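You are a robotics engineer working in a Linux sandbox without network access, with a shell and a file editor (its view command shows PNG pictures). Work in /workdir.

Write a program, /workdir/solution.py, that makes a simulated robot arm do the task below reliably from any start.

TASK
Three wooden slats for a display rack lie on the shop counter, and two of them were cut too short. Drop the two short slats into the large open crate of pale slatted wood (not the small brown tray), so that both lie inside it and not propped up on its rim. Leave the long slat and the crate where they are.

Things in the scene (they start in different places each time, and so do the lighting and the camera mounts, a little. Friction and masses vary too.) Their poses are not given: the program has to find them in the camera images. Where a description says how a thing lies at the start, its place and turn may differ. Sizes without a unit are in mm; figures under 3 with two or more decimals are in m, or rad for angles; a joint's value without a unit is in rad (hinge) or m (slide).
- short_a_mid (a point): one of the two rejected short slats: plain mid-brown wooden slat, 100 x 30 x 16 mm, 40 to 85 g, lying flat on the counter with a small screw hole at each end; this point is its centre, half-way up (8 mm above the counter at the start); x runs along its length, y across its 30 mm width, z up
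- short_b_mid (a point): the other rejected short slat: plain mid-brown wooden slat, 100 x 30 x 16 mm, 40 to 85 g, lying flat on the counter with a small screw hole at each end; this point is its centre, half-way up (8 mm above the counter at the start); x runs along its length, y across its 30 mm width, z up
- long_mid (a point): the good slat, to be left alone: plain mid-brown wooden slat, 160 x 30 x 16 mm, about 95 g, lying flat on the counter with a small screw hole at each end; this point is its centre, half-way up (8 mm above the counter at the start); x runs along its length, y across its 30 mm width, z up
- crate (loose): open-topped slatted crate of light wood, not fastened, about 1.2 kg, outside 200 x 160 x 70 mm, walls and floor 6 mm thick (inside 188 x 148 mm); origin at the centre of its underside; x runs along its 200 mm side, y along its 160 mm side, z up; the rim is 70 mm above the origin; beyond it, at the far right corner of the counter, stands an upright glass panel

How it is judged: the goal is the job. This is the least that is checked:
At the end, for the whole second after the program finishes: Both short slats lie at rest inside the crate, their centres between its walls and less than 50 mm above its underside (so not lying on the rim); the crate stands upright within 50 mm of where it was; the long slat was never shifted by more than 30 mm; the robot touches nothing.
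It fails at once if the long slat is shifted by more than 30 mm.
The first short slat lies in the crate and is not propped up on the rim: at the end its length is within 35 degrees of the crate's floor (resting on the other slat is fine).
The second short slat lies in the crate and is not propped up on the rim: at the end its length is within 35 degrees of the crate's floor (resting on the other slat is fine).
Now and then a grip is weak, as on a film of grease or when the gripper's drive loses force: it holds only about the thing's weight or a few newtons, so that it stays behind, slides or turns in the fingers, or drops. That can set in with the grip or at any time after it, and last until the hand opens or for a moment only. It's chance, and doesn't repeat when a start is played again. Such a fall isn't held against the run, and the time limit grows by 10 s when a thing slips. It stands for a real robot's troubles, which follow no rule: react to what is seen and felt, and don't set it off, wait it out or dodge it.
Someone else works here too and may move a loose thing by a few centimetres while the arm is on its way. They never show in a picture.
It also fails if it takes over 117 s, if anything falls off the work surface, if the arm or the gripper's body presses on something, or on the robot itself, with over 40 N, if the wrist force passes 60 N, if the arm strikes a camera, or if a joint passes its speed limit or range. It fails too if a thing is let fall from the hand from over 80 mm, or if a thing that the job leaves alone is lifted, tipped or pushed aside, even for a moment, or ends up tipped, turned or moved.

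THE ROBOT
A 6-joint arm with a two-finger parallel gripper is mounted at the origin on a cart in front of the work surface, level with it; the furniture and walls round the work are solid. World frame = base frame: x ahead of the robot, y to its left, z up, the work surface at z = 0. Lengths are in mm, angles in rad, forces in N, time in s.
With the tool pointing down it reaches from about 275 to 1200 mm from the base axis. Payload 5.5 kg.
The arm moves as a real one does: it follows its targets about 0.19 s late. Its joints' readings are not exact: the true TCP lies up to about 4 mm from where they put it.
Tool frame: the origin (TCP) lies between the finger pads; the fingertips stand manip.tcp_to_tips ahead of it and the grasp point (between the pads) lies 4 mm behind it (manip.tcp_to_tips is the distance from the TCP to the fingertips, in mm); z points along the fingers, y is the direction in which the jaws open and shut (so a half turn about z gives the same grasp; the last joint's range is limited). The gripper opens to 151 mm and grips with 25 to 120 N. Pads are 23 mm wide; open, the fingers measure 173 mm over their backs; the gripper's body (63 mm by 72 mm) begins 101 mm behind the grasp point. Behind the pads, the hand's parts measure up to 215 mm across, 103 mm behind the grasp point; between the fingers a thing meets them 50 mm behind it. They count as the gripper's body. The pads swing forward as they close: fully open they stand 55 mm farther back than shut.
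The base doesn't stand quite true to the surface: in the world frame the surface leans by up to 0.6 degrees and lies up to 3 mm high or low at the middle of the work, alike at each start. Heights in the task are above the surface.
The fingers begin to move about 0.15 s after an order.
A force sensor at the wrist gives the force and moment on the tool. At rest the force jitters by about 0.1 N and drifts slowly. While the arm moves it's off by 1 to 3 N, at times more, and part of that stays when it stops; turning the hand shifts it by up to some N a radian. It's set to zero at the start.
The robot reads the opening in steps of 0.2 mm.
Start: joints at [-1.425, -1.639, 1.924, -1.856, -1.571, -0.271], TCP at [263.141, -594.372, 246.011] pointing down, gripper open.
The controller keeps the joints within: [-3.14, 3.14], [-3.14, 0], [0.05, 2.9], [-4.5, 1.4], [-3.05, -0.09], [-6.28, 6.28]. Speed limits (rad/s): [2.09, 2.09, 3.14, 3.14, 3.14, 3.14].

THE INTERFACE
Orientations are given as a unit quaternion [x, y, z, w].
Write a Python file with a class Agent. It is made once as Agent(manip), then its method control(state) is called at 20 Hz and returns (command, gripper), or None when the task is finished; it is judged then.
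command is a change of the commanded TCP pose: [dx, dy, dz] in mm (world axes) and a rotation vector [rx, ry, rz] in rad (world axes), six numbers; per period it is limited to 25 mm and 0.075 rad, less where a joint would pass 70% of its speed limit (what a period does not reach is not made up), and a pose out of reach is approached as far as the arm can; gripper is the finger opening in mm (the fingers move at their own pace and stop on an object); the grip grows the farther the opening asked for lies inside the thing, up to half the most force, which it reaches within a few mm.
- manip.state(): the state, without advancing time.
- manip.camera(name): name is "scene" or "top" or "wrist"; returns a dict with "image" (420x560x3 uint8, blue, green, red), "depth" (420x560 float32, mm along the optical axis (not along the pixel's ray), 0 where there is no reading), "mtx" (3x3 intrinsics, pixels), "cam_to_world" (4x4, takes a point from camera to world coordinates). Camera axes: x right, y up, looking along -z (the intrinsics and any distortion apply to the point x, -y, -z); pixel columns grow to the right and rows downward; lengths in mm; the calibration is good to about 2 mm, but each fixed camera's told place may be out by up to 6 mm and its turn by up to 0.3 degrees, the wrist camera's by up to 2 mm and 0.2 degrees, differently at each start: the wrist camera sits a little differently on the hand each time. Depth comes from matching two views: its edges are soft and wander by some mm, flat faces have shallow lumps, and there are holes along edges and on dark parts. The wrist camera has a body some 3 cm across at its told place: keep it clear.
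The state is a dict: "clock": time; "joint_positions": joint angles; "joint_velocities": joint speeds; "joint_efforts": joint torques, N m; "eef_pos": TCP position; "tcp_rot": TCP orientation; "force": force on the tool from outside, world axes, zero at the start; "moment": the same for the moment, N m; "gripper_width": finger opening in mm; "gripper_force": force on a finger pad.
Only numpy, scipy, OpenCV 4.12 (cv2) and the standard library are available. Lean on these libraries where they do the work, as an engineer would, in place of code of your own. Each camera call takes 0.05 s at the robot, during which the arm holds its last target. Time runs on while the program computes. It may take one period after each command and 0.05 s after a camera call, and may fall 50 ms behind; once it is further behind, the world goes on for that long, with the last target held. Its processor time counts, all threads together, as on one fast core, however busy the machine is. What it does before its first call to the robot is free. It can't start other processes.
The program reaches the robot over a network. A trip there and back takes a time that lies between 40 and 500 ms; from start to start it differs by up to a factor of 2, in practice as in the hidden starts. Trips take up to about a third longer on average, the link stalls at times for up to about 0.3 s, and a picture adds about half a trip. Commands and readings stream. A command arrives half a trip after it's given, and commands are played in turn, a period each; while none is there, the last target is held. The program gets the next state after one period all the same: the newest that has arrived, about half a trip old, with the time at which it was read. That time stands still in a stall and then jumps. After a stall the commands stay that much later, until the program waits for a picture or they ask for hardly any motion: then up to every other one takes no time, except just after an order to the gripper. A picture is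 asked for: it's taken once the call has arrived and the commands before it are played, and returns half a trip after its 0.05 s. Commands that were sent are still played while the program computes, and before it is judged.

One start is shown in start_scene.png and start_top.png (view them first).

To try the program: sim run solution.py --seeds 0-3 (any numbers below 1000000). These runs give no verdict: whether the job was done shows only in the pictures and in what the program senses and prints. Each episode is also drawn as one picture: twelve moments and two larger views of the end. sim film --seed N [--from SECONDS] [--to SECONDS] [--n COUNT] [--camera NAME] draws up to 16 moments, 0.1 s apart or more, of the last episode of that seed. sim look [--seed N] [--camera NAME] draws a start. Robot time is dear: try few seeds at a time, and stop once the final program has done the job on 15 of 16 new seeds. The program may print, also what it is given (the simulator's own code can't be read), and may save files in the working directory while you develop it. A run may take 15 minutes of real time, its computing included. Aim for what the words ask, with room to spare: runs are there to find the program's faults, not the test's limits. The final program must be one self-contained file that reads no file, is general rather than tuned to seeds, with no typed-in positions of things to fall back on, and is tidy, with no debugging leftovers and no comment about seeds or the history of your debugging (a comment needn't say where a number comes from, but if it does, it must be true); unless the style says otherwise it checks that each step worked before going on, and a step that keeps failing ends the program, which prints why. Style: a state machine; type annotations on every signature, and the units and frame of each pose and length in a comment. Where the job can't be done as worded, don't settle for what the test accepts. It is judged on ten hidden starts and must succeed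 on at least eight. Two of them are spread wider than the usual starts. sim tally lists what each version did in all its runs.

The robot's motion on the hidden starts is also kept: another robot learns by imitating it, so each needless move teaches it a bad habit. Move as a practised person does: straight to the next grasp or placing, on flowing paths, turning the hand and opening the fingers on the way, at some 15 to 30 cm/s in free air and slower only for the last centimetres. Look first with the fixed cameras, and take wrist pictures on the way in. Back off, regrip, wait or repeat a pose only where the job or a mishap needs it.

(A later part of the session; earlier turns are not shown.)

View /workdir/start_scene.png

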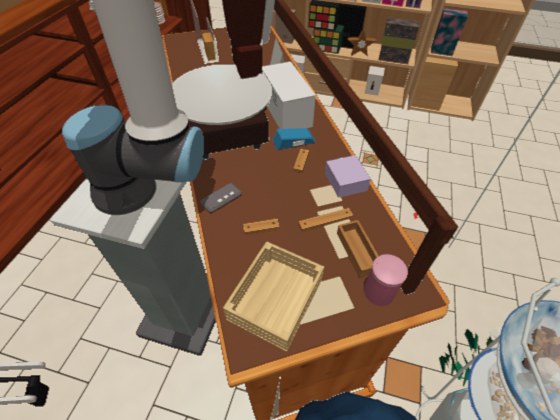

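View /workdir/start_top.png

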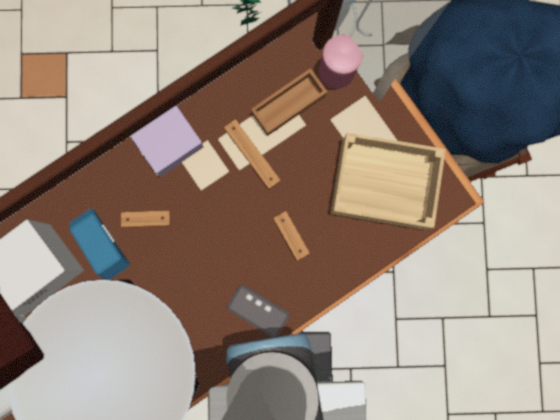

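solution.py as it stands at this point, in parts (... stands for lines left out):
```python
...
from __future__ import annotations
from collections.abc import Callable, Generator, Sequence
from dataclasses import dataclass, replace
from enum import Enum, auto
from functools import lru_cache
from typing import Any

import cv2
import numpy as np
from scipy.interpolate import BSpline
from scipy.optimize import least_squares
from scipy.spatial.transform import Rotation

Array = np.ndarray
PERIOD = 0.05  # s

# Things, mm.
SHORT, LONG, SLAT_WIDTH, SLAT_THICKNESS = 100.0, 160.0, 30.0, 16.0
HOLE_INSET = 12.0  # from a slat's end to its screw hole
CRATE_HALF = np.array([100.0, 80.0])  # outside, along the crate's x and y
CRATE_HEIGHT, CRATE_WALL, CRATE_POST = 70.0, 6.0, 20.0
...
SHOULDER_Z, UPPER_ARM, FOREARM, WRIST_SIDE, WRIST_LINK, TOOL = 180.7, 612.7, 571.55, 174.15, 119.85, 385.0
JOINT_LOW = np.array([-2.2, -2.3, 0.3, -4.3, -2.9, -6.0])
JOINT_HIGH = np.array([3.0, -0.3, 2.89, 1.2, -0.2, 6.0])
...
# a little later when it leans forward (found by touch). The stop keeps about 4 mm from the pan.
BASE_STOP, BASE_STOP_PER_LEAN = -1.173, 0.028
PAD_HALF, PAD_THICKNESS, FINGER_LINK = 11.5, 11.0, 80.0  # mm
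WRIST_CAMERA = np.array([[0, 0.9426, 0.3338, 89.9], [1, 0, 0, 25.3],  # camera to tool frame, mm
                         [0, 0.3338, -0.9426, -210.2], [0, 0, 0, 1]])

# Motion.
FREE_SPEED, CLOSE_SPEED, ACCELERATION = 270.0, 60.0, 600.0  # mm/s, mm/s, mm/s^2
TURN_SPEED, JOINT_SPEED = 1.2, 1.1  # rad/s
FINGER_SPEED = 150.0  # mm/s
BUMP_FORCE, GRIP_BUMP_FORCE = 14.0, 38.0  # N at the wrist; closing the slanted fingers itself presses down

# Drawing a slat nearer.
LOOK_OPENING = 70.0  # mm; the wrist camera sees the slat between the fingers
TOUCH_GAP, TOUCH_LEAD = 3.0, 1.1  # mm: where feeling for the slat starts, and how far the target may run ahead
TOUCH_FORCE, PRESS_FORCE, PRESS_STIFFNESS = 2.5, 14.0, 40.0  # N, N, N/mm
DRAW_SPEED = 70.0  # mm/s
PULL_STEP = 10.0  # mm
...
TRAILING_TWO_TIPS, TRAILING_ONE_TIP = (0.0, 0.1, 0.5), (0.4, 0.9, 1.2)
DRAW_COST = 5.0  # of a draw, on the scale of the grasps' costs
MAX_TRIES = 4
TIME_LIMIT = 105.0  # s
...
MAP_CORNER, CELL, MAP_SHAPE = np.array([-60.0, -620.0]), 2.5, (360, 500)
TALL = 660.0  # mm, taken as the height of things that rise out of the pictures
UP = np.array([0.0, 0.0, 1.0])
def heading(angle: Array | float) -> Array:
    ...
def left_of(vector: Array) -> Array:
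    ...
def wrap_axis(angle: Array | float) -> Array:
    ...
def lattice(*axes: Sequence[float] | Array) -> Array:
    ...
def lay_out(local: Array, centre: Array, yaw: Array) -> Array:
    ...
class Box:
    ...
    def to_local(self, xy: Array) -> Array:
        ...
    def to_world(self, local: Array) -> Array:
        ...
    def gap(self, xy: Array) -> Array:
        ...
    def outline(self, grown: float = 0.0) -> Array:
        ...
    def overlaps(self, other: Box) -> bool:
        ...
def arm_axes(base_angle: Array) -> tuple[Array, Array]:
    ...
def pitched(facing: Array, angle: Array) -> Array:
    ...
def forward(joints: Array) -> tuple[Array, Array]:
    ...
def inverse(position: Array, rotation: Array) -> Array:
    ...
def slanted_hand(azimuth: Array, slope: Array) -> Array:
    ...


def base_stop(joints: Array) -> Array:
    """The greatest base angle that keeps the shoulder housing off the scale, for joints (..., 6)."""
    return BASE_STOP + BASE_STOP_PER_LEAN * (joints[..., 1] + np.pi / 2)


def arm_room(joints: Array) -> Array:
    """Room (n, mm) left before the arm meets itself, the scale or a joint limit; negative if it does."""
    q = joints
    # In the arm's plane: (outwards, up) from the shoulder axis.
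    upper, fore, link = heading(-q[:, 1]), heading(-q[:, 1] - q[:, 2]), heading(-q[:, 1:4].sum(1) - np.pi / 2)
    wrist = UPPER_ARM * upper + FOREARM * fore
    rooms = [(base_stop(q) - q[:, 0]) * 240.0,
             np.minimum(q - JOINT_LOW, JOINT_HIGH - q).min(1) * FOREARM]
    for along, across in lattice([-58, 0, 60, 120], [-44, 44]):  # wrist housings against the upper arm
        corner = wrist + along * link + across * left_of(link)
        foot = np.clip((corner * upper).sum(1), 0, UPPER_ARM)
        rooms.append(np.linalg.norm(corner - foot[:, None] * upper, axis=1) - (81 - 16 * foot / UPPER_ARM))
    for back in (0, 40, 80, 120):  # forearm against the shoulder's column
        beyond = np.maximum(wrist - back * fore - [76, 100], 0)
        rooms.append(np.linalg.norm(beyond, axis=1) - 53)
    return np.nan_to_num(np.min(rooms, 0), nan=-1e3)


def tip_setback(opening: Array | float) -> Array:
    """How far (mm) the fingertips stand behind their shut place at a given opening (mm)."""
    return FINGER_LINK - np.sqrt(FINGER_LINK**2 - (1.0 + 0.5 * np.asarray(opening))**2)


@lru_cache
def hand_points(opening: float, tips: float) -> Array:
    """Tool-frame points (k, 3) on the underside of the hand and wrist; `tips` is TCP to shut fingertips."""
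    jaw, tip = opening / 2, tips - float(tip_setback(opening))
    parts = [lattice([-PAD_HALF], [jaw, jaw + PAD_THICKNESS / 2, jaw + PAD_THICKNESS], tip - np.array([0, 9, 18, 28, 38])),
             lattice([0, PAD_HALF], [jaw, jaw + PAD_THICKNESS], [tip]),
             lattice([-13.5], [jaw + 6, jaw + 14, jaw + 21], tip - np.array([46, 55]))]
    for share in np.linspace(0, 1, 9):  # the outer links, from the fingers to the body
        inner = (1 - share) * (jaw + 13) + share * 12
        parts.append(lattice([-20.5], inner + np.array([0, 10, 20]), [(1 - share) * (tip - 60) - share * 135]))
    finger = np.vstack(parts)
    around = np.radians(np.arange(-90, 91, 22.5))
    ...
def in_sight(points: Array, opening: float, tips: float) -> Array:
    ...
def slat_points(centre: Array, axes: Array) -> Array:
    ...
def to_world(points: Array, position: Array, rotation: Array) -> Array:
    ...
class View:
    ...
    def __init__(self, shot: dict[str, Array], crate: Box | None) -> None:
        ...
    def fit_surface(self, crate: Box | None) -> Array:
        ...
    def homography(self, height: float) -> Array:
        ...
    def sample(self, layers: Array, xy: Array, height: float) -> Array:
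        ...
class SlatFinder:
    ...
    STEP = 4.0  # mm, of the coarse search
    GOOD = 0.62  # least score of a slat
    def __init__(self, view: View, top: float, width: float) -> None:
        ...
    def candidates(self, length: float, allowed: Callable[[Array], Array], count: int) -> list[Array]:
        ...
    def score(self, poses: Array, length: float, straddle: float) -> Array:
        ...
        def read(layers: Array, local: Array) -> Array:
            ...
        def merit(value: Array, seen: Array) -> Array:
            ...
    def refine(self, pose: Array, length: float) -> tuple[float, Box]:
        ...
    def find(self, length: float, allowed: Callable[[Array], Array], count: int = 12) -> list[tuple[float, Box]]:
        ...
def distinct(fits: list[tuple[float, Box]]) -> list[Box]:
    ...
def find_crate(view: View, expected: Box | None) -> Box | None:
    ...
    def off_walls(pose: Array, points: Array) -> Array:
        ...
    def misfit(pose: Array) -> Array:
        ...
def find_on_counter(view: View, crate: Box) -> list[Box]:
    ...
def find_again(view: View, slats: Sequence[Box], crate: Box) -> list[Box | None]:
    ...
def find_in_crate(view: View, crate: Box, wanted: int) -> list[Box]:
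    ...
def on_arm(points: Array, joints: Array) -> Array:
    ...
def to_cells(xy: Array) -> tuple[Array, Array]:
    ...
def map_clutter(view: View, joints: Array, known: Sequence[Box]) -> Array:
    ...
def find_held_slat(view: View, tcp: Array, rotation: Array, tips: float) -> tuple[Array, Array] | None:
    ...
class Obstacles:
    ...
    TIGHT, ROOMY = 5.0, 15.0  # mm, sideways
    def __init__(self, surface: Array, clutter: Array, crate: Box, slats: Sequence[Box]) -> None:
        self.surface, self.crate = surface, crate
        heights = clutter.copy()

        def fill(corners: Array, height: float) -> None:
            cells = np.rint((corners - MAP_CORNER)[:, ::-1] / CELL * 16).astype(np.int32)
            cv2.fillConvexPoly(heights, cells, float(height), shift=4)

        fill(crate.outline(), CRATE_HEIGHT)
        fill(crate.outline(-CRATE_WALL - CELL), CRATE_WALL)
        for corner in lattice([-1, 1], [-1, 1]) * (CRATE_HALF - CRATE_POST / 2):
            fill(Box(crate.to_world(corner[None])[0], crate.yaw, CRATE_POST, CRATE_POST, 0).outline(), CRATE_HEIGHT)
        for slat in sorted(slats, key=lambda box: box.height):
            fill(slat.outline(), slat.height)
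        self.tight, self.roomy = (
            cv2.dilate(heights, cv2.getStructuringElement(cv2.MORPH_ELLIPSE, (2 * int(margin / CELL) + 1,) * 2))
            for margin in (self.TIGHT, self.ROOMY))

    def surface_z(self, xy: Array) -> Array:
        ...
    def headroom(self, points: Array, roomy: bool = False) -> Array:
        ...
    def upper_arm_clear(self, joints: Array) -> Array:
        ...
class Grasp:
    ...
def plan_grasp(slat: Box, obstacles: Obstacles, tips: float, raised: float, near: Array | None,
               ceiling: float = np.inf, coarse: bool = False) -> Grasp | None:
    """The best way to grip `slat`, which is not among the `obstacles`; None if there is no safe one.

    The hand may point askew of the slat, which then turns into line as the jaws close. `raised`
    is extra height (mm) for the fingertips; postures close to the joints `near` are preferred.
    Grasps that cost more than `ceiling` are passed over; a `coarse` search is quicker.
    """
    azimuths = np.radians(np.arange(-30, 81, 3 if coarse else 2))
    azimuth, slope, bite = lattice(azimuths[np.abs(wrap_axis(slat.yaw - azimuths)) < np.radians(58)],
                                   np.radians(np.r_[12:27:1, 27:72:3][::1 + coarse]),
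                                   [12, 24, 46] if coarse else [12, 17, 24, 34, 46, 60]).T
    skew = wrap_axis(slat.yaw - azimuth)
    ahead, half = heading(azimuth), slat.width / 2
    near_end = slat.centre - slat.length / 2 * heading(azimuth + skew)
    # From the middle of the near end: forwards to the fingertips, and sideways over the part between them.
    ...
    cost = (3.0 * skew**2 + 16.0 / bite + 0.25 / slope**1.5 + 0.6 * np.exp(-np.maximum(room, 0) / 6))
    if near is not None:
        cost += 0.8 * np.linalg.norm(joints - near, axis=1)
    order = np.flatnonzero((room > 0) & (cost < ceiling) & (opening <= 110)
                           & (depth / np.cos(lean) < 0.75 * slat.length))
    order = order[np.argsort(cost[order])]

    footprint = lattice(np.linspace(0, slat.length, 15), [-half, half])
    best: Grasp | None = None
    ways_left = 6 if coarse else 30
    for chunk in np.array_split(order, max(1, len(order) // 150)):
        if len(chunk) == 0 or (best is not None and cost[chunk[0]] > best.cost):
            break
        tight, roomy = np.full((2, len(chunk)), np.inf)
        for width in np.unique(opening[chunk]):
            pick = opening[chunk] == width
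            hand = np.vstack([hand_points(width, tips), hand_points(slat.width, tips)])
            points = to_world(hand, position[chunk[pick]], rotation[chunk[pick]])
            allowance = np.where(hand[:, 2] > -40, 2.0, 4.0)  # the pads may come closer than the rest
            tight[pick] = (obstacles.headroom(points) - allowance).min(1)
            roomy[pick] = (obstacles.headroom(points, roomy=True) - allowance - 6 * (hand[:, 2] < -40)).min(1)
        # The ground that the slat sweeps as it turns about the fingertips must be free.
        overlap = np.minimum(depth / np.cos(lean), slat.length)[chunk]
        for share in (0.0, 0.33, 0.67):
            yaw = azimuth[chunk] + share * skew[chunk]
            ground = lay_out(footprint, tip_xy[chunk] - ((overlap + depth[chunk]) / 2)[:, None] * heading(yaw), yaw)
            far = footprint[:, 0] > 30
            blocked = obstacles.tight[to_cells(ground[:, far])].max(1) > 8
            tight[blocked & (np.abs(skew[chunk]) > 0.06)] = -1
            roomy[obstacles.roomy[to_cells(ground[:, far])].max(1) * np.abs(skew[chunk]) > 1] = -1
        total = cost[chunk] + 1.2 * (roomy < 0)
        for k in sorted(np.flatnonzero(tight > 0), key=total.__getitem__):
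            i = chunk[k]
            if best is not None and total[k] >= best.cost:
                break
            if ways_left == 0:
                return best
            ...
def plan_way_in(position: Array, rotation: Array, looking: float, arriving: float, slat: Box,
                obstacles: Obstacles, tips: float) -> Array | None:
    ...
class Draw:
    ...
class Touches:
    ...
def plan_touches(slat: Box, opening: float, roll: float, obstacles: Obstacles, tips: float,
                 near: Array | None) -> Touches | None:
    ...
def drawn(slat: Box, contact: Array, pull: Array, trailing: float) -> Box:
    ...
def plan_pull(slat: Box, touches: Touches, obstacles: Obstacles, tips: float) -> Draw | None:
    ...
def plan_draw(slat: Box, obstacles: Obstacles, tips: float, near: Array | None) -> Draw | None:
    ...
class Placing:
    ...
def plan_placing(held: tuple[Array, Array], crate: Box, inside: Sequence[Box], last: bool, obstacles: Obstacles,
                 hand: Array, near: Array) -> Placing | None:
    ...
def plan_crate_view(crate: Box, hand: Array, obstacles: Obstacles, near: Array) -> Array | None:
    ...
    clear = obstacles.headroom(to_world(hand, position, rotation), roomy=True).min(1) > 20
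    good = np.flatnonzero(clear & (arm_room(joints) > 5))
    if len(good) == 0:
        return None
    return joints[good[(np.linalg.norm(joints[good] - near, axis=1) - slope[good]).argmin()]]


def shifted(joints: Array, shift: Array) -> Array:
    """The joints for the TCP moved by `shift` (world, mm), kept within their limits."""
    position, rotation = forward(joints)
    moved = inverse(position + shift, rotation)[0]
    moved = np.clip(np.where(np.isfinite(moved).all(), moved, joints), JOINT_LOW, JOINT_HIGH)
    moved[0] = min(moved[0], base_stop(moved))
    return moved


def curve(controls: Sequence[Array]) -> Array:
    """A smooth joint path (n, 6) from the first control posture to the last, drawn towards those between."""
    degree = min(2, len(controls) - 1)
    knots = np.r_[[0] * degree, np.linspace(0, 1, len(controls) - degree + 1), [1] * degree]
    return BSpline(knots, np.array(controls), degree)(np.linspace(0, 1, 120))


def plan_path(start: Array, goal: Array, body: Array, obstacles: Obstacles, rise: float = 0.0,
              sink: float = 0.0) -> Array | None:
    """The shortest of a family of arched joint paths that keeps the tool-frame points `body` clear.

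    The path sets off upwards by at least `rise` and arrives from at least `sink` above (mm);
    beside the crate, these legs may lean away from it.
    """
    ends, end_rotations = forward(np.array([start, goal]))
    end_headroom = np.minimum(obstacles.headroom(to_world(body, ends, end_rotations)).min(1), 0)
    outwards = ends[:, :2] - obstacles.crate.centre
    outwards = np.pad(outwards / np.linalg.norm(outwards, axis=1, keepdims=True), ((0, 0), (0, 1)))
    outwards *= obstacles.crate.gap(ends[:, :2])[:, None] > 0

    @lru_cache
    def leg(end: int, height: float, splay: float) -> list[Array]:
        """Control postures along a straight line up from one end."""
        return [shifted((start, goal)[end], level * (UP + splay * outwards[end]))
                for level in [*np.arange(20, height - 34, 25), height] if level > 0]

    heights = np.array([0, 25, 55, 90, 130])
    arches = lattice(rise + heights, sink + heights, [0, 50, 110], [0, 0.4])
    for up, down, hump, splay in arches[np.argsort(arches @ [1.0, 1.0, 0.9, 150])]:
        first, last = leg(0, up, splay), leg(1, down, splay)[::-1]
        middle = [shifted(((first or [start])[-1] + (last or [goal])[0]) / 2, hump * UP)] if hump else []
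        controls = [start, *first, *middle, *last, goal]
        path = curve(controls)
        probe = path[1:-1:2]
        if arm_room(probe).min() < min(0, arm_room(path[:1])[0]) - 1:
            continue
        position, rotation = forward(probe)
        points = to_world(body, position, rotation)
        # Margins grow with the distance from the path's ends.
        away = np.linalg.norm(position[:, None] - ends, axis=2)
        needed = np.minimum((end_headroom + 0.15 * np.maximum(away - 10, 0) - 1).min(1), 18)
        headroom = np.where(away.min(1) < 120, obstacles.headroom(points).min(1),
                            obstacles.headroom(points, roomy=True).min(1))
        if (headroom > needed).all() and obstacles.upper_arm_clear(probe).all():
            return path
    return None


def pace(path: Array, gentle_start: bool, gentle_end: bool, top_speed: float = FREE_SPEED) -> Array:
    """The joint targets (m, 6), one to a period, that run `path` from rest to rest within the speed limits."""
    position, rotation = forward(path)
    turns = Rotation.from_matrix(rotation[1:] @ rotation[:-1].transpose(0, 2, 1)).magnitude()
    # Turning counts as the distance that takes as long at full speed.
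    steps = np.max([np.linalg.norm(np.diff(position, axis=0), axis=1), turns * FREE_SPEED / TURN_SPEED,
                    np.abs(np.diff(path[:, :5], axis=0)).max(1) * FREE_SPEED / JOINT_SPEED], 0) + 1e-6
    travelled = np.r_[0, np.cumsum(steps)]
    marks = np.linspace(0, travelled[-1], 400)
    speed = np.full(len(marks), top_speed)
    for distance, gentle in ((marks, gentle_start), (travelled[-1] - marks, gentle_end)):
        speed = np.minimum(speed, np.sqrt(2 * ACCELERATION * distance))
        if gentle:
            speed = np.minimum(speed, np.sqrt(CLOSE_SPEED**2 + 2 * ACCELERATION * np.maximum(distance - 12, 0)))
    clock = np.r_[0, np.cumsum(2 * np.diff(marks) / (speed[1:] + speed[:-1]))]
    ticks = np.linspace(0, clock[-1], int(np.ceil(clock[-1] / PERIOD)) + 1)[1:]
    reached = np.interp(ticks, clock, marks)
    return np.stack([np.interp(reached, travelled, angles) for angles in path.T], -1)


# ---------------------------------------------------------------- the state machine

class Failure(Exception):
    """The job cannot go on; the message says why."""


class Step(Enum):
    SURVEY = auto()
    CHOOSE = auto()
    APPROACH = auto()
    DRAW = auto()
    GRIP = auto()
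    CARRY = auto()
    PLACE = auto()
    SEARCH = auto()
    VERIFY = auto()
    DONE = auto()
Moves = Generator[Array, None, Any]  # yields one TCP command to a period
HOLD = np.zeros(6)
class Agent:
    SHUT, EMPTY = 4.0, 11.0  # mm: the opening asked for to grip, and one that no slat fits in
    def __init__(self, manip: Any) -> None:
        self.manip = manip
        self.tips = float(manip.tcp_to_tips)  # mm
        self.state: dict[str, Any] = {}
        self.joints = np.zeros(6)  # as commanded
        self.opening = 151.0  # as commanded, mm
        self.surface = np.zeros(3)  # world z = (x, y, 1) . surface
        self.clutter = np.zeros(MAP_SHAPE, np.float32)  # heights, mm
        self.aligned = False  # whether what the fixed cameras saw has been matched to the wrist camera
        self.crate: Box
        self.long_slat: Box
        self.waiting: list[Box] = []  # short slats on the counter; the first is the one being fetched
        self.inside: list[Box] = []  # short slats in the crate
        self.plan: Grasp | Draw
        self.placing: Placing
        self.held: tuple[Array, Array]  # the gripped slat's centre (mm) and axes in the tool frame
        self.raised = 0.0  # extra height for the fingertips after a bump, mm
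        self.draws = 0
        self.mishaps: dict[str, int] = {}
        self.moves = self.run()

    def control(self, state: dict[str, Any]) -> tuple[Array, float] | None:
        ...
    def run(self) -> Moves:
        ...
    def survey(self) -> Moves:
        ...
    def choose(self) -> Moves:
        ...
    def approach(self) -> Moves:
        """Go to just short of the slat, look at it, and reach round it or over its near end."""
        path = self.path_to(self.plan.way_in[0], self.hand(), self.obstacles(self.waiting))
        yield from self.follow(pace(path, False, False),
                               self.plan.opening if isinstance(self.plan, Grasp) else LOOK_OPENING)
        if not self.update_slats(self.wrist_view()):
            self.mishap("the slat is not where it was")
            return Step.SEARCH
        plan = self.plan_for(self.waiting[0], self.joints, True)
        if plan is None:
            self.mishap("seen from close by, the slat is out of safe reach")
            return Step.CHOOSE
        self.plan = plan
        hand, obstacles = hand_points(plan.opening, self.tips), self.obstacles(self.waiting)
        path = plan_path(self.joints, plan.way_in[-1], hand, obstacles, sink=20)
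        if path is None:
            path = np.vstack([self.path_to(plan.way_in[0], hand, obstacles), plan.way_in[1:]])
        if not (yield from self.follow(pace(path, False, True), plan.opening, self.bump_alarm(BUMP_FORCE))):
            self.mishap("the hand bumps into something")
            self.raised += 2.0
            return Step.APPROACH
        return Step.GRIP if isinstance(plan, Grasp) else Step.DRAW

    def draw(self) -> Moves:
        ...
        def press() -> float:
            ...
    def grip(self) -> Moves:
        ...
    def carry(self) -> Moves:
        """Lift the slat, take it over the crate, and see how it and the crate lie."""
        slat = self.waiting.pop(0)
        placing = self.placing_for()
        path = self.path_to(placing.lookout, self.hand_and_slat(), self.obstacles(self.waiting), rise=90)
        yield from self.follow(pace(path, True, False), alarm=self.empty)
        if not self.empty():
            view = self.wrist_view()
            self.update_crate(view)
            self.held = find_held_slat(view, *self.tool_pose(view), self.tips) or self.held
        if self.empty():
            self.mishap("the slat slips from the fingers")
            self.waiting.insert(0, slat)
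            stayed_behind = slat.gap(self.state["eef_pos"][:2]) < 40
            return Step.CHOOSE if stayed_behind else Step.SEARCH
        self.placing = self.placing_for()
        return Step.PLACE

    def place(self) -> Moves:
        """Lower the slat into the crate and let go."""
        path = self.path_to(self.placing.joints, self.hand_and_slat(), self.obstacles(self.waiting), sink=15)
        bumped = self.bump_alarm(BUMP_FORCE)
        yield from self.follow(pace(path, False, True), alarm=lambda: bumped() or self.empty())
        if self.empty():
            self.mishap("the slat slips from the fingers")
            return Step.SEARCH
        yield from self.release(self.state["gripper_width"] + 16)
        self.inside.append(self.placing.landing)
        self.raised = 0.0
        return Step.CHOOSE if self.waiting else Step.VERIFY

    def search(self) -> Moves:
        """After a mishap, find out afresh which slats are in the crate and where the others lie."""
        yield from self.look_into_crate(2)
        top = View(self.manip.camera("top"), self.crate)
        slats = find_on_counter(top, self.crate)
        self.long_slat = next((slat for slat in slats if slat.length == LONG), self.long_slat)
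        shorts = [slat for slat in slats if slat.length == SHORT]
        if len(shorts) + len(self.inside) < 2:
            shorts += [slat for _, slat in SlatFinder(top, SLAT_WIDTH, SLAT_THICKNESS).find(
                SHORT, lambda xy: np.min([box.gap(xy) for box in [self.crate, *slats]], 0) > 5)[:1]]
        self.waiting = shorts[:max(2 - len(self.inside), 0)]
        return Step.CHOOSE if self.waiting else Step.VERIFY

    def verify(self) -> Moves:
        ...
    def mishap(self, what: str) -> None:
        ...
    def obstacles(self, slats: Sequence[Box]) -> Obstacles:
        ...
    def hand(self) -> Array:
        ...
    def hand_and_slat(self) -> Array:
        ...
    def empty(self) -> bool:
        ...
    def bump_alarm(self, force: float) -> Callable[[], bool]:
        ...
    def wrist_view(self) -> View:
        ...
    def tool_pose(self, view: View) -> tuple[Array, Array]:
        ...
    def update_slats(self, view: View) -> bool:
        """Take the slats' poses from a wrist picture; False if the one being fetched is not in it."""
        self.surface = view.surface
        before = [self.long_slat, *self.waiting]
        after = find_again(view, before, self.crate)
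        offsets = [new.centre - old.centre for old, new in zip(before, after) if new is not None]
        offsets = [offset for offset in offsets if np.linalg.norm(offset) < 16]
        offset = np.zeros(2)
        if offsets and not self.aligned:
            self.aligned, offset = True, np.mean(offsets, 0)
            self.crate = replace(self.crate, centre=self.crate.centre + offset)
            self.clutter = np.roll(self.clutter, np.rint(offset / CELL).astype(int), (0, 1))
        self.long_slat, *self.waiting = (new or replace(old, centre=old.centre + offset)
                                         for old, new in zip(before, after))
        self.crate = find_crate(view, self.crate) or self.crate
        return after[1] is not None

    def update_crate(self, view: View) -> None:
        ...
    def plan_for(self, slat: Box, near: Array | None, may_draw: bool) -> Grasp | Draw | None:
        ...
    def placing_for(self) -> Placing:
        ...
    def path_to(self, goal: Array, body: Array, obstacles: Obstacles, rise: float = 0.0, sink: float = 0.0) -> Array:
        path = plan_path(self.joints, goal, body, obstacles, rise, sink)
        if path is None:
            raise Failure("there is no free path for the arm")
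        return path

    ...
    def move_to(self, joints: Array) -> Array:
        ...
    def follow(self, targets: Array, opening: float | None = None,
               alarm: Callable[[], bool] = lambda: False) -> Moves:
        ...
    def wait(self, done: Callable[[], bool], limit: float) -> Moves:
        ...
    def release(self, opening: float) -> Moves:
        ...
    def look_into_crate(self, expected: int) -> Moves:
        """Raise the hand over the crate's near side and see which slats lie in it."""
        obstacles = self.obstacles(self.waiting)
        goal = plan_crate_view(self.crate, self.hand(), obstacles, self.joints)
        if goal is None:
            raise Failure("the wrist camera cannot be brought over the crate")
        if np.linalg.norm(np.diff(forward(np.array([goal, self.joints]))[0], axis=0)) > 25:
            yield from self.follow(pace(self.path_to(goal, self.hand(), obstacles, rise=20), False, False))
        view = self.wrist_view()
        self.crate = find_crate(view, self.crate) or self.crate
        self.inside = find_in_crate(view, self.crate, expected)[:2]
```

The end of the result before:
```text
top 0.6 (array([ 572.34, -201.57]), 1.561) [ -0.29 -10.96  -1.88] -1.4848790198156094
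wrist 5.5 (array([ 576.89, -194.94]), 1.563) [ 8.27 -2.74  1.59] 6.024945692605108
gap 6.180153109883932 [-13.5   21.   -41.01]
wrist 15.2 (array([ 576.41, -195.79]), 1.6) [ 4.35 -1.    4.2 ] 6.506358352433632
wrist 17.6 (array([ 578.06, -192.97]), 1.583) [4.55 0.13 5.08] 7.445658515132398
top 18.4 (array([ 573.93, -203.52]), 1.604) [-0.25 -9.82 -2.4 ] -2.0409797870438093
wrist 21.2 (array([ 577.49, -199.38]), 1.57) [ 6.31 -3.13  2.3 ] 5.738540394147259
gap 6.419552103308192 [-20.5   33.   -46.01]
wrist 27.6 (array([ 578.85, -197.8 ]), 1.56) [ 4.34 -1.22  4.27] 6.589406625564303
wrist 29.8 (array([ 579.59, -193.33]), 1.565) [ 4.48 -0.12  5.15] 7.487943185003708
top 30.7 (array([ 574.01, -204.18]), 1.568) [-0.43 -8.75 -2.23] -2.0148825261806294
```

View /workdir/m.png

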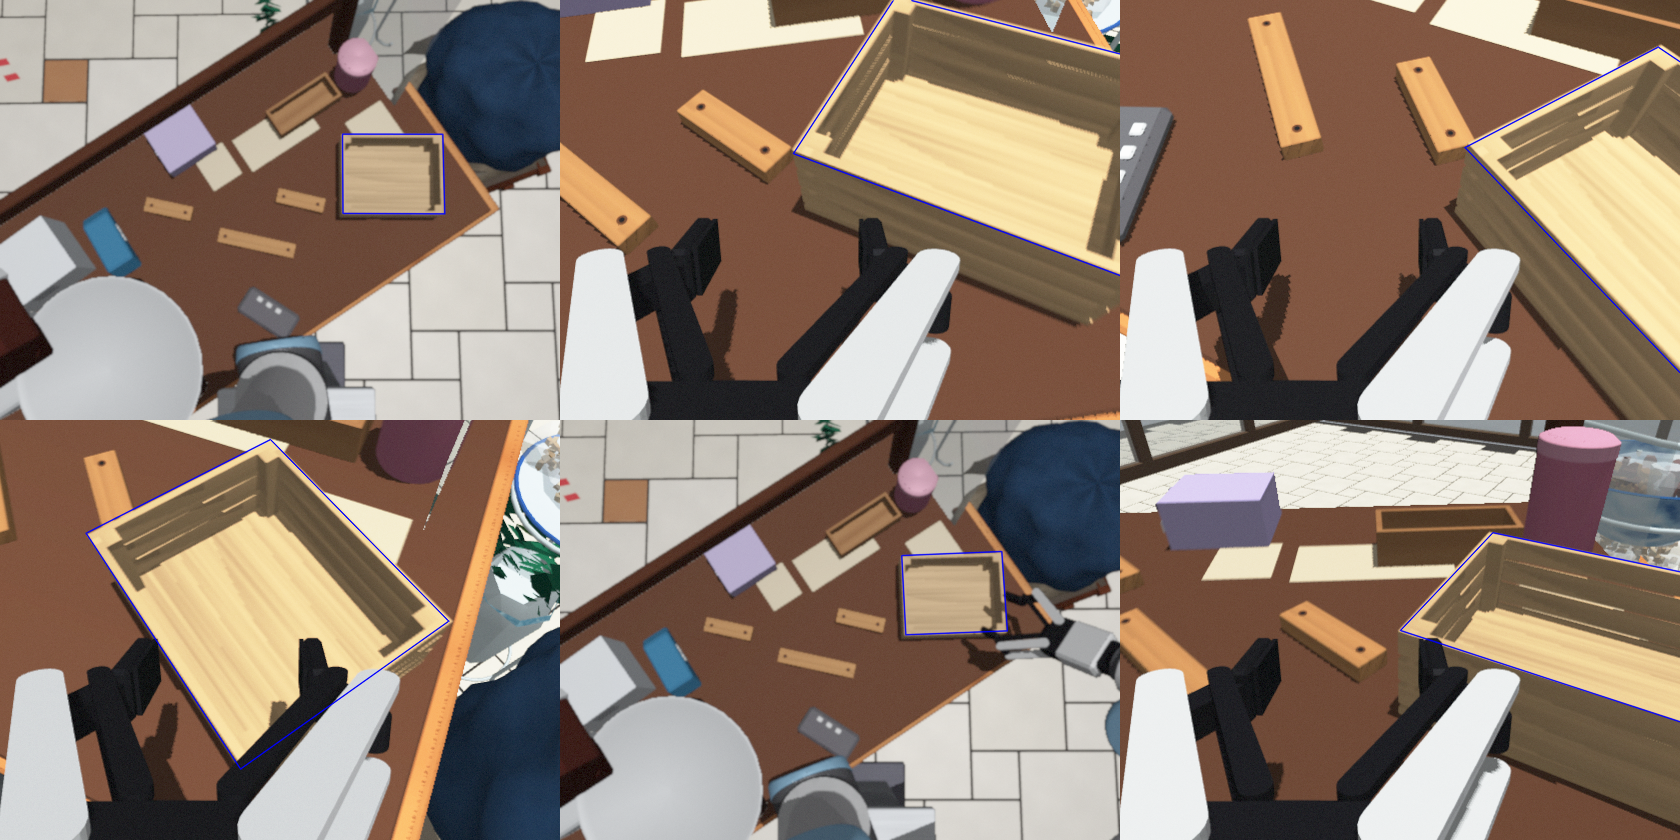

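```bash
cd /workdir; python3 - <<'E'
s=open('solution.py').read()
def rep(a,b):
    global s
    assert s.count(a)>=1,a
    s=s.replace(a,b)
a=s.index('def arm_room');b=s.index('def tip_setback')
s=s[:a]+'''def arm_room(joints: Array) -> Array:
    """Room (n, mm) left before the arm meets itself, the scale or a joint limit; negative if it does."""
    q = joints
    # Plane vectors are (outwards, up) from the shoulder axis; sideways is measured from the base axis.
    upper, fore, link = heading(-q[:, 1]), heading(-q[:, 1] - q[:, 2]), heading(-q[:, 1:4].sum(1) - np.pi / 2)
    wrist = UPPER_ARM * upper + FOREARM * fore

    def off_upper_arm(point: Array) -> Array:
        foot = np.clip((point * upper).sum(1), 0, UPPER_ARM)
        return np.linalg.norm(point - foot[:, None] * upper, axis=1) - (81 - 16 * foot / UPPER_ARM)

    rooms = [(base_stop(q) - q[:, 0]) * 240.0,
             np.minimum(q - JOINT_LOW, JOINT_HIGH - q).min(1) * FOREARM]
    for along, across in lattice([-58, 0, 60, 120], [-44, 44]):  # the wrist's housings
        rooms.append(off_upper_arm(wrist + along * link + across * left_of(link)))
    for back in (0, 40, 80, 120):  # the forearm against the shoulder's column
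        rooms.append(np.linalg.norm(np.maximum(wrist - back * fore - [76, 100], 0), axis=1) - 53)
    # The flange, the hand and the camera against the shoulder housing; axes are (outwards, up, sideways).
    z = np.c_[left_of(link) * np.sin(q[:, 4:5]), np.cos(q[:, 4])]
    square = np.c_[left_of(link) * np.cos(q[:, 4:5]), -np.sin(q[:, 4])]
    x = np.pad(link, ((0, 0), (0, 1))) * np.cos(q[:, 5:6]) + square * np.sin(q[:, 5:6])
    centre = np.c_[wrist + WRIST_LINK * link, np.full(len(q), WRIST_SIDE)]
    for along, above, radius in ((60, 0, 52), (90, 0, 52), (115, 0, 52), (150, 0, 52), (190, 0, 52), (175, 90, 45)):
        point = centre + along * z + above * x
        outside = np.maximum([off_upper_arm(point[:, :2]), point[:, 2] - 268], 0)
        rooms.append(np.hypot(*outside) - radius)
    return np.nan_to_num(np.min(rooms, 0), nan=-1e3)


'''+s[b:]
rep("fill(crate.outline(), CRATE_HEIGHT)","fill(crate.outline(5.0), CRATE_HEIGHT + 2)  # its outer faces are less well seen than a slat's edges")
# grasp sweep
rep("< np.radians(58)]","< np.radians(50)]")
rep('''        overlap = np.minimum(depth / np.cos(lean), slat.length)[chunk]
        for share in (0.0, 0.33, 0.67):
            yaw = azimuth[chunk] + share * skew[chunk]
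            ground = lay_out(footprint, tip_xy[chunk] - ((overlap + depth[chunk]) / 2)[:, None] * heading(yaw), yaw)
            far = footprint[:, 0] > 30
            blocked = obstacles.tight[to_cells(ground[:, far])].max(1) > 8
            tight[blocked & (np.abs(skew[chunk]) > 0.06)] = -1
            roomy[obstacles.roomy[to_cells(ground[:, far])].max(1) * np.abs(skew[chunk]) > 1] = -1
''','''        overlap = bite[chunk] * (1 - 0.3 * np.sin(lean[chunk]))
        gripped_end = tip_xy[chunk] - overlap[:, None] * ahead[chunk]
        for turned, shoved in ((0.25, 0.5), (0.5, 0.5), (0.5, 1.0), (0.75, 1.0), (1.0, 1.0)):
            ground = to_cells(lay_out(footprint, (1 - shoved) * near_end[chunk] + shoved * gripped_end,
                                      azimuth[chunk] + (1 - turned) * skew[chunk]))
            tight[(obstacles.tight[ground].max(1) > 8) & (lean[chunk] > 0.06)] = -1
            close = obstacles.roomy[ground].max(1) > 8
            tight[close & (lean[chunk] > 0.35)] = -1
            roomy[close & (lean[chunk] > 0.06)] = -1
''')
rep("as it turns about the fingertips must be free","as the jaws turn and shove it into line must be free")
rep("lattice(np.linspace(0, slat.length, 15), [-half, half])","lattice(np.linspace(25, slat.length + 2, 12), [-half, 0, half])")
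# lag-aware paths
rep('''    """The shortest of a family of arched joint paths that keeps the tool-frame points `body` clear.
''','''    """Joint targets for the shortest of a family of arches that keeps the tool-frame points `body` clear.
''')
rep("beside the crate, these legs may lean away from it.","these legs are run slowly at the very end, and beside the crate they may lean away from it.")
rep('''        path = curve(controls)
        probe = path[1:-1:2]
        if arm_room(probe).min() < min(0, arm_room(path[:1])[0]) - 1:
''','''        targets = pace(curve(controls), rise > 0, sink > 0)
        probe = lagging(start, targets)
        if arm_room(probe).min() < min(0, arm_room(start[None])[0]) - 1:
''')
rep('''obstacles.upper_arm_clear(probe).all():
            return path''','''obstacles.upper_arm_clear(probe).all():
            return targets''')
a=s.index('def pace(');b=s.index('# ---------------------------------------------------------------- the state')
pace=s[a:b];s=s[:a]+s[b:]
rep("def plan_path(",pace+'''def lagging(start: Array, targets: Array) -> Array:
    """The joint path that the arm really takes from `start`, two samples to a period: it cuts corners."""
    keep = np.exp(-PERIOD / 2 / SERVO_LAG)
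    held = np.repeat(np.vstack([targets, *[targets[-1]] * 8]), 2, axis=0)
    return start + lfilter([1 - keep], [1, -keep], held - start, axis=0)


def plan_path(''')
rep("from scipy.spatial","from scipy.signal import lfilter\nfrom scipy.spatial")
rep("FINGER_SPEED = 150.0  # mm/s\n","FINGER_SPEED = 150.0  # mm/s\nSERVO_LAG = 0.17  # s\n")
rep("np.sqrt(CLOSE_SPEED**2 + 2 * ACCELERATION * np.maximum(distance - 12, 0))","CLOSE_SPEED + 3.0 * distance")
rep("270.0, 60.0, 600.0","270.0, 40.0, 600.0")
rep('''        path = self.path_to(self.plan.way_in[0], self.hand(), self.obstacles(self.waiting))
        yield from self.follow(pace(path, False, False),
                               self.plan.opening''','''        targets = self.path_to(self.plan.way_in[0], self.hand(), self.obstacles(self.waiting))
        yield from self.follow(targets, self.plan.opening''')
rep('''        path = plan_path(self.joints, plan.way_in[-1], hand, obstacles, sink=20)
        if path is None:
            path = np.vstack([self.path_to(plan.way_in[0], hand, obstacles), plan.way_in[1:]])
        if not (yield from self.follow(pace(path, False, True), plan''','''        targets = plan_path(self.joints, plan.way_in[-1], hand, obstacles, sink=20)
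        if targets is None:
            targets = np.vstack([self.path_to(plan.way_in[0], hand, obstacles),
                                 pace(plan.way_in, True, True, DRAW_SPEED)])
        if not (yield from self.follow(targets, plan''')
rep('''path = self.path_to(placing.lookout''','''targets = self.path_to(placing.lookout''');rep("self.follow(pace(path, True, False), alarm","self.follow(targets, alarm")
rep('''path = self.path_to(self.placing.joints''','''targets = self.path_to(self.placing.joints''');rep("self.follow(pace(path, False, True), alarm","self.follow(targets, alarm")
rep("self.follow(pace(self.path_to(goal, self.hand(), obstacles, rise=20), False, False))","self.follow(self.path_to(goal, self.hand(), obstacles))")
rep('''        path = plan_path(self.joints, goal, body, obstacles, rise, sink)
        if path is None:
            raise Failure("there is no free path for the arm")
        return path''','''        """Joint targets from here to `goal`; see `plan_path`."""
        targets = plan_path(self.joints, goal, body, obstacles, rise, sink)
        if targets is None:
            raise Failure("there is no free path for the arm")
        return targets''')
# offset between fixed and wrist cameras
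rep("        self.aligned = False  # whether what the fixed cameras saw has been matched to the wrist camera\n","        self.top_offset: Array | None = None  # world xy, mm: from the top camera's poses to the wrist camera's\n")
rep('''        if offsets and not self.aligned:
            self.aligned, offset = True, np.mean(offsets, 0)''','''        if offsets and self.top_offset is None:
            self.top_offset = offset = np.mean(offsets, 0)''')
rep('''        self.long_slat = next((slat for slat in slats if slat.length == LONG), self.long_slat)
        shorts = [slat for slat in slats if slat.length == SHORT]
        if len(shorts) + len(self.inside) < 2:
            shorts += [slat for _, slat in SlatFinder(top, SLAT_WIDTH, SLAT_THICKNESS).find(
                SHORT, lambda xy: np.min([box.gap(xy) for box in [self.crate, *slats]], 0) > 5)[:1]]
        self.waiting = shorts[:max(2 - len(self.inside), 0)]
''','''        if sum(slat.length == SHORT for slat in slats) + len(self.inside) < 2:  # it may have come to lie on edge
            on_edge = SlatFinder(top, SLAT_WIDTH, SLAT_THICKNESS).find(
                SHORT, lambda xy: np.min([box.gap(xy) for box in [self.crate, *slats]], 0) > 5)
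            slats += [slat for _, slat in on_edge[:1]]
        if self.top_offset is not None:
            slats = [replace(slat, centre=slat.centre + self.top_offset) for slat in slats]
        self.long_slat = next((slat for slat in slats if slat.length == LONG
                               and self.long_slat.gap(slat.centre) < 50), self.long_slat)
        self.waiting = [slat for slat in slats if slat.length == SHORT][:2 - len(self.inside)]
''')
open('solution.py','w').write(s)
E
export OMP_NUM_THREADS=1 OPENBLAS_NUM_THREADS=1; python3 - <<'E'
import pickle,glob
from solution import *
np.set_printoptions(precision=2,suppress=True)
R=slanted_hand(np.radians([64.]),np.radians([22.]));h=np.r_[heading(np.radians(64)),0]
for p in ([397,182,31],np.array([397,182,31])-30*h+30*UP,np.array([397,182,21])-60*h+50*UP): q=inverse(np.array([p],float),R);print(q,arm_room(q))
for f in sorted(glob.glob('data/r*.pkl')):
    log,_=pickle.load(open(f,'rb'));Q=np.array([s['joint_positions'] for s,q,w in log]);print(f[-8:],arm_room(Q).min().round(1),end='; ')
# camera position check
q=inverse(np.array([[450,100,50.]]),slanted_hand(np.array([.8]),np.array([.4])));p,R=forward(q);f,l=arm_axes(q[:,0]);x=R[0,:,0];print('\n',x@f[0],x[2],x@l[0])
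link=heading(-q[:,1:4].sum(1)-np.pi/2);sq=np.c_[left_of(link)*np.cos(q[:,4:5]),-np.sin(q[:,4])];print(np.pad(link,((0,0),(0,1)))*np.cos(q[:,5:6])+sq*np.sin(q[:,5:6]),np.c_[left_of(link)*np.sin(q[:,4:5]),np.cos(q[:,4])],R[0,:,2]@f[0],R[0,2,2])
E
python3 t2.py v| cut -c1-400
```

```text
[[-1.2  -1.76  2.84 -1.62 -0.82 -2.76]] [-44.58]
[[-1.3  -1.87  2.79 -1.42 -0.91 -2.82]] [-45.]
[[-1.38 -1.88  2.76 -1.35 -0.98 -2.87]] [-45.]
1791.pkl -45.0; 1772.pkl -29.1; 4908.pkl -39.4; 4671.pkl -24.1; 1363.pkl -16.8; 2354.pkl -45.0; 7798.pkl -16.8; 0284.pkl -45.0; 8944.pkl -45.0; 8545.pkl -18.5; 5347.pkl -39.9; 0727.pkl -45.0; 2978.pkl -45.0; 
 -0.22984907789907313 0.9210609940028851 0.3143501975748753
[[-0.8   0.51 -0.31]] [[-0.54 -0.39  0.74]] -0.5436441922722037 -0.38941834230865063
0.06965621700000002
15 p3 ['e19 m-15 hold28 c2.3']
28 p3 ['e21 m-27 hold43 c3.2']
30 p3 ['e45 m-3 hold2 c0.6', 'fall16', 'e19 m29 hold38 c2.9']
31 p3 ['e26 m1 hold24 c2.5', 'fall26', 'draw w0 e12 [-31. -85.]', 'e29 m1 hold24 c2.6']
32 p3 ['e35 m3 hold2 c0.8', 'fall18', 'draw w0 e6 [-32. -38.]', 'e17 m20 hold44 c3.1']
34 p3 ['e23 m24 hold29 c2.5']
35 both ['draw w50 e29 [-49.   9.]', 'e36 m35 hold38 c3.8', 'fall24', 'draw w0 e13 [  0. -90.]', 'e30 m28 hold44 c4.1', 'fall36']
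    [-1.31 -1.97] [-1.75 -1.62] [  1.   0.  -2.  -4.  -7. -10. -13. -16. -18. -20. -20. -17. -13.  -8.  -1.] [-1.  2.  5.  7.  9. 10. 11. 14. 27. 33. 36. 40. 45. 52. 61.] [1 1 1 1 1 1 1 1 1 1 1 1 1 1 1]
37 d1 ['draw w50 e36 [-20.   3.]', 'draw w0 e16 [-78. -45.]']
39 p3 ['e24 m-16 hold36 c3.2', 'fall28', 'e22 m22 hold37 c2.4']
54 p3 ['e30 m17 hold17 c1.3', 'fall44', 'draw w0 e12 [-17. -47.]', 'e19 m3 hold26 c2.1']
57 p3 ['e21 m26 hold47 c4.6', 'fall32', 'draw w0 e13 [-19. -23.]', 'e19 m37 hold39 c3.6']
67 p3 ['draw w0 e13 [-32. -38.]', 'e25 m-1 hold33 c2.9']
70 both ['e27 m-23 hold36 c2.2', 'fall26', 'draw w50 e24 [-39.  -7.]', 'draw w50 e30 [-33.  23.]', 'e30 m-3 hold24 c2.6', 'fall31']
72 p3 ['e27 m-6 hold25 c2.7']
76 both ['draw w0 e16 [   0. -120.]', 'e29 m12 hold25 c2.7', 'fall30', 'draw w0 e14 [-41.  29.]', 'draw w0 e20 [-30.  -5.]', 'draw w0 e17 [-49.  -9.]', 'e25 m19 hold28 c3.0', 'fall28']
    [-1.49 -1.22] [-1.24 -1.8 ] [  1.   0.  -0.  -1.  -2.  -3.  -4.  -6.  -7.  -8.  -9. -10.  -9.  -7.  -4.] [ -1.   2.   5.   6.   8.   9.  10.  11.  12. -37. -32. -21. -14.  -5.   6.] [1 1 1 1 1 1 1 1 1 1 1 1 1 1 1]
79 p1 ['e25 m3 hold14 c1.5', 'fall28', 'draw w0 e6 [-43. -25.]', 'e24 m36 hold30 c4.3']
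81 p3 ['e25 m9 hold45 c3.8']
84 p3 ['e48 m0 hold2 c1.0', 'fall9', 'draw w0 e7 [-32. -38.]', 'e18 m23 hold44 c3.1']
85 both ['draw w0 e21 [-77. -92.]', 'e33 m19 hold6 c2.4', 'fall46', 'draw w0 e6 [-35. -20.]', 'draw w0 e9 [-17. -10.]', 'draw w0 e11 [-122. -146.]', 'e39 m9 hold3 c0.8', 'fall50']
95 place ['e14 m9 hold37 c4.4']
99 p3 ['draw w0 e33 [-61. -35.]', 'e33 m14 hold5 c1.1', 'fall15', 'e16 m9 hold17 c3.9']
112 p3 ['e33 m-20 hold6 c1.5', 'fall17', 'draw w0 e8 [-17. -47.]', 'e17 m-1 hold36 c2.6']
113 p3 ['draw w0 e14 [-17. -47.]', 'e22 m0 hold25 c2.8']
120 p3 ['e26 m30 hold29 c2.2', 'fall28', 'e15 m17 hold38 c3.1']
123 unreach1 ['e32 m-13 hold5 c1.2', 'fall32', 'draw w90 e30 [-20.  -3.]', 'draw w50 e39 [-20.  -3.]']
    [-1.19 -1.5 ] [-1.34 -1.7 ] [ 1. -0. -2. -4. -5. -7. -8. -8. -8. -7. -6. -5. -3. -1.  3.] [-1.  2.  6.  9. 13. 17. 22. 26. 31. 36. 43. 50. 71. 79. 23.] [1 1 1 1 1 1 1 1 1 1 1 1 1 1 1]
127 d1 ['e39 m31 hold32 c3.4', 'fall36', 'draw w50 e14 [-10.  17.]', 'draw w0 e8 [-30.  -5.]']
134 p3 ['e32 m13 hold4 c1.1', 'fall27', 'draw w0 e5 [-45. -54.]', 'e15 m48 hold41 c4.9']
138 unreach2 ['draw w90 e8 [-17. -10.]']
145 p3 ['e22 m18 hold36 c3.7']
148 p3 ['draw w0 e18 [  0. -70.]', 'e33 m-17 hold16 c1.4']
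157 unreach1 ['draw w50 e27 [-15.  26.]', 'e23 m30 hold37 c3.8', 'fall29']
159 p3 ['draw w50 e39 [-15.  26.]', 'e26 m18 hold6 c2.7', 'fall33', 'draw w0 e14 [-24. -66.]', 'e33 m-4 hold23 c1.4']
160 p3 ['e36 m7 hold3 c0.9', 'fall12', 'e18 m-12 hold36 c3.7']
166 p3 ['e26 m14 hold26 c1.5', 'fall26', 'e21 m-15 hold28 c3.5']
167 p3 ['draw w0 e18 [-10. -28.]', 'e24 m-6 hold26 c2.7']
168 p3 ['draw w0 e14 [-24. -66.]', 'e25 m48 hold38 c5.2']
169 both ['e26 m40 hold22 c3.0', 'fall29', 'draw w50 e20 [ 17. -47.]', 'e25 m26 hold28 c3.3', 'fall28']
Counter({'both': 52, 'unreach1': 45, 'p3': 25, 'unreach2': 14, 'd1': 2, 'p1': 1, 'place': 1}) {'grasp': (np.float64(0.02), 0.19), 'draw': (np.float64(0.19), 2.23), 'p1': (np.float64(0.03), 0.25), 'p2': (np.float64(0.0), 0.04), 'place': (np.float64(0.03), 0.04), 'p3': (np.float64(0.04), 0.26), 'p4': (np.float64(0.0), 0.0)}
```

```bash
cd /workdir; sed -i 's/np.cos(q\[:, 5:6\]) + square \* np.sin/np.cos(q[:, 5:6]) - square * np.sin/' solution.py; cat > t8.py <<'E'
import pickle,glob
from solution import *
np.set_printoptions(precision=0,suppress=True,linewidth=200)
def terms(q):
    p,R=forward(q);f,l=arm_axes(q[:,0]);u=heading(-q[:,1]);out=[]
    for pt in [[0,0,s-385] for s in (60,90,115,150,190,240,280)]+[[90,25,-210]]:
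        P=p+R@np.array(pt,float);pl=np.c_[(P*f).sum(1),P[:,2]-SHOULDER_Z];foot=np.clip((pl*u).sum(1),0,612)
        out.append(np.hypot(np.maximum(np.linalg.norm(pl-foot[:,None]*u,axis=1)-(78-16*foot/612),0),np.maximum((P*l).sum(1)-265,0)))
    return np.array(out).T
R=slanted_hand(np.radians([64.]),np.radians([22.]));h=np.r_[heading(np.radians(64)),0]
for p in ([397,182,31],np.array([397,182,31])-30*h+30*UP,np.array([397,182,21])-60*h+50*UP): q=inverse(np.array([p],float),R);print(terms(q),arm_room(q))
for f in sorted(glob.glob('data/r*.pkl')):
    log,_=pickle.load(open(f,'rb'));Q=np.array([s['joint_positions'] for s,q,w in log]);print(f[-8:],terms(Q).min(0),arm_room(Q).min().round(1))
E
python3 t8.py;  sim film --seed 1000 --from 5.0 --to 7.45 --n 6 --camera top
```

View /workdir/pics/part_2_1000.png

```text
[[103.  86.  74.  60.  59.  81. 107.  74.]] [3.]
[[101.  81.  65.  43.  35.  58.  82.  62.]] [-21.]
[[107.  85.  67.  42.  23.  43.  65.  52.]] [-33.]
1791.pkl [131. 111.  96.  75.  65.  77. 100. 103.] 4.6
1772.pkl [111.  95.  82.  68.  71.  95. 121.  94.] 6.5
4908.pkl [99. 83. 69. 58. 66. 89. 94. 87.] 2.0
4671.pkl [133. 120. 109. 101. 105.  99.  99. 127.] 7.4
1363.pkl [134. 122. 113. 108. 104. 114. 133. 126.] 4.2
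2354.pkl [128. 108.  92.  70.  57.  69.  92.  96.] 1.3
7798.pkl [156. 140. 126. 111. 104. 114. 128. 126.] 3.4
0284.pkl [116. 102.  92.  70.  57.  69.  92.  96.] 1.3
8944.pkl [127. 112.  95.  72.  55.  62.  83.  96.] -1.3
8545.pkl [145. 134. 124. 118. 121. 141. 145. 158.] 2.4
5347.pkl [130. 114. 101.  88.  86.  92. 107. 113.] 4.3
0727.pkl [105.  84.  68.  46.  38.  61.  86.  64.] -18.5
2978.pkl [ 80.  65.  54.  43.  50.  77. 102.  63.] -12.7
picture: /workdir/pics/part_6_1000.png
```

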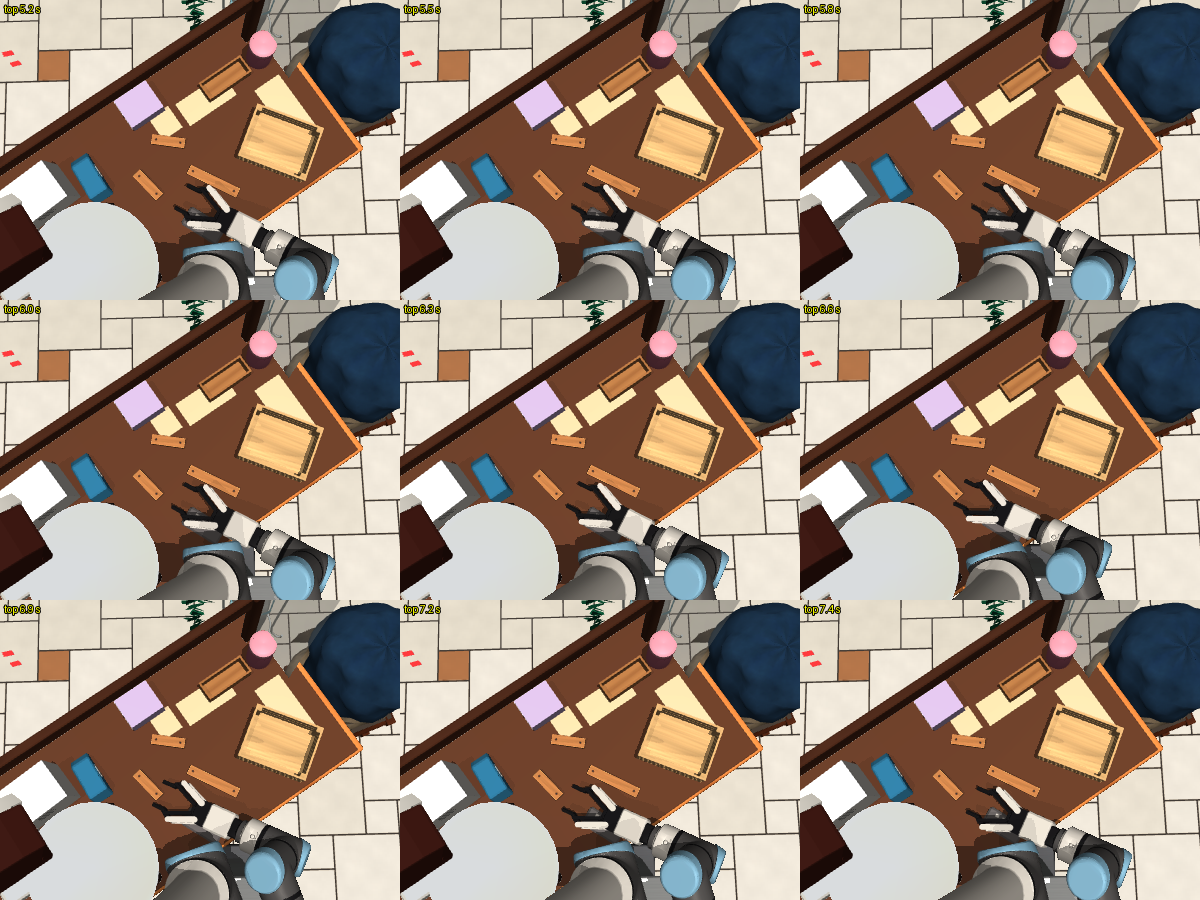

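```bash
cd /workdir; python3 - <<'E'
s=open('solution.py').read()
def rep(a,b):
    global s
    assert s.count(a)>=1,a
    s=s.replace(a,b)
rep("((60, 0, 52), (90, 0, 52), (115, 0, 52), (150, 0, 52), (190, 0, 52), (175, 90, 45)):","((80, 0, 48), (110, 0, 48), (145, 0, 42), (175, 0, 42), (205, 0, 42),\n                                 (240, 0, 42), (175, 90, 40)):")
a=s.index('def shifted');b=s.index('def curve')
s=s[:a]+'''def shifted(joints: Array, shift: Array) -> Array:
    """The joints for the TCP moved by `shift` (world, mm)."""
    position, rotation = forward(joints)
    return inverse(position + shift, rotation)[0]


def eased(joints: Array, shift: Array) -> Array:
    """The joints for the TCP moved by `shift` (world, mm), the hand turned as little as gives the arm room."""
    position, (rotation,) = forward(joints)
    level = np.cross(UP, rotation[:, 2])
    turns = lattice(np.linspace(-0.24, 0.24, 13), np.linspace(-0.3, 0.12, 8))
    rotations = Rotation.from_rotvec(
        np.outer(turns[:, 0], UP) + np.outer(turns[:, 1], level / max(np.linalg.norm(level), 1e-6))).as_matrix()
    options = inverse(np.repeat(position + shift, len(turns), 0), rotations @ rotation)
    cost = np.linalg.norm(turns, axis=1) + 0.1 * np.maximum(2.0 - arm_room(options), 0)
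    return np.nan_to_num(options[cost.argmin()])


'''+s[b:]
rep("[shifted((start, goal)[end]","[eased((start, goal)[end]");rep("middle = [shifted(","middle = [eased(")
open('solution.py','w').write(s)
E
export OMP_NUM_THREADS=1 OPENBLAS_NUM_THREADS=1;python3 t2.py v| cut -c1-400 | grep -v ' both'
```

```text
0.07252158799999997
95 place ['e20 m13 hold42 c2.4']
Counter({'both': 96, 'unreach1': 37, 'unreach2': 6, 'place': 1}) {'grasp': (np.float64(0.02), 0.11), 'p1': (np.float64(0.03), 0.23), 'p2': (np.float64(0.01), 0.05), 'place': (np.float64(0.03), 0.04), 'p3': (np.float64(0.01), 0.16), 'p4': (np.float64(0.0), 0.01), 'draw': (np.float64(0.21), 1.44)}
```

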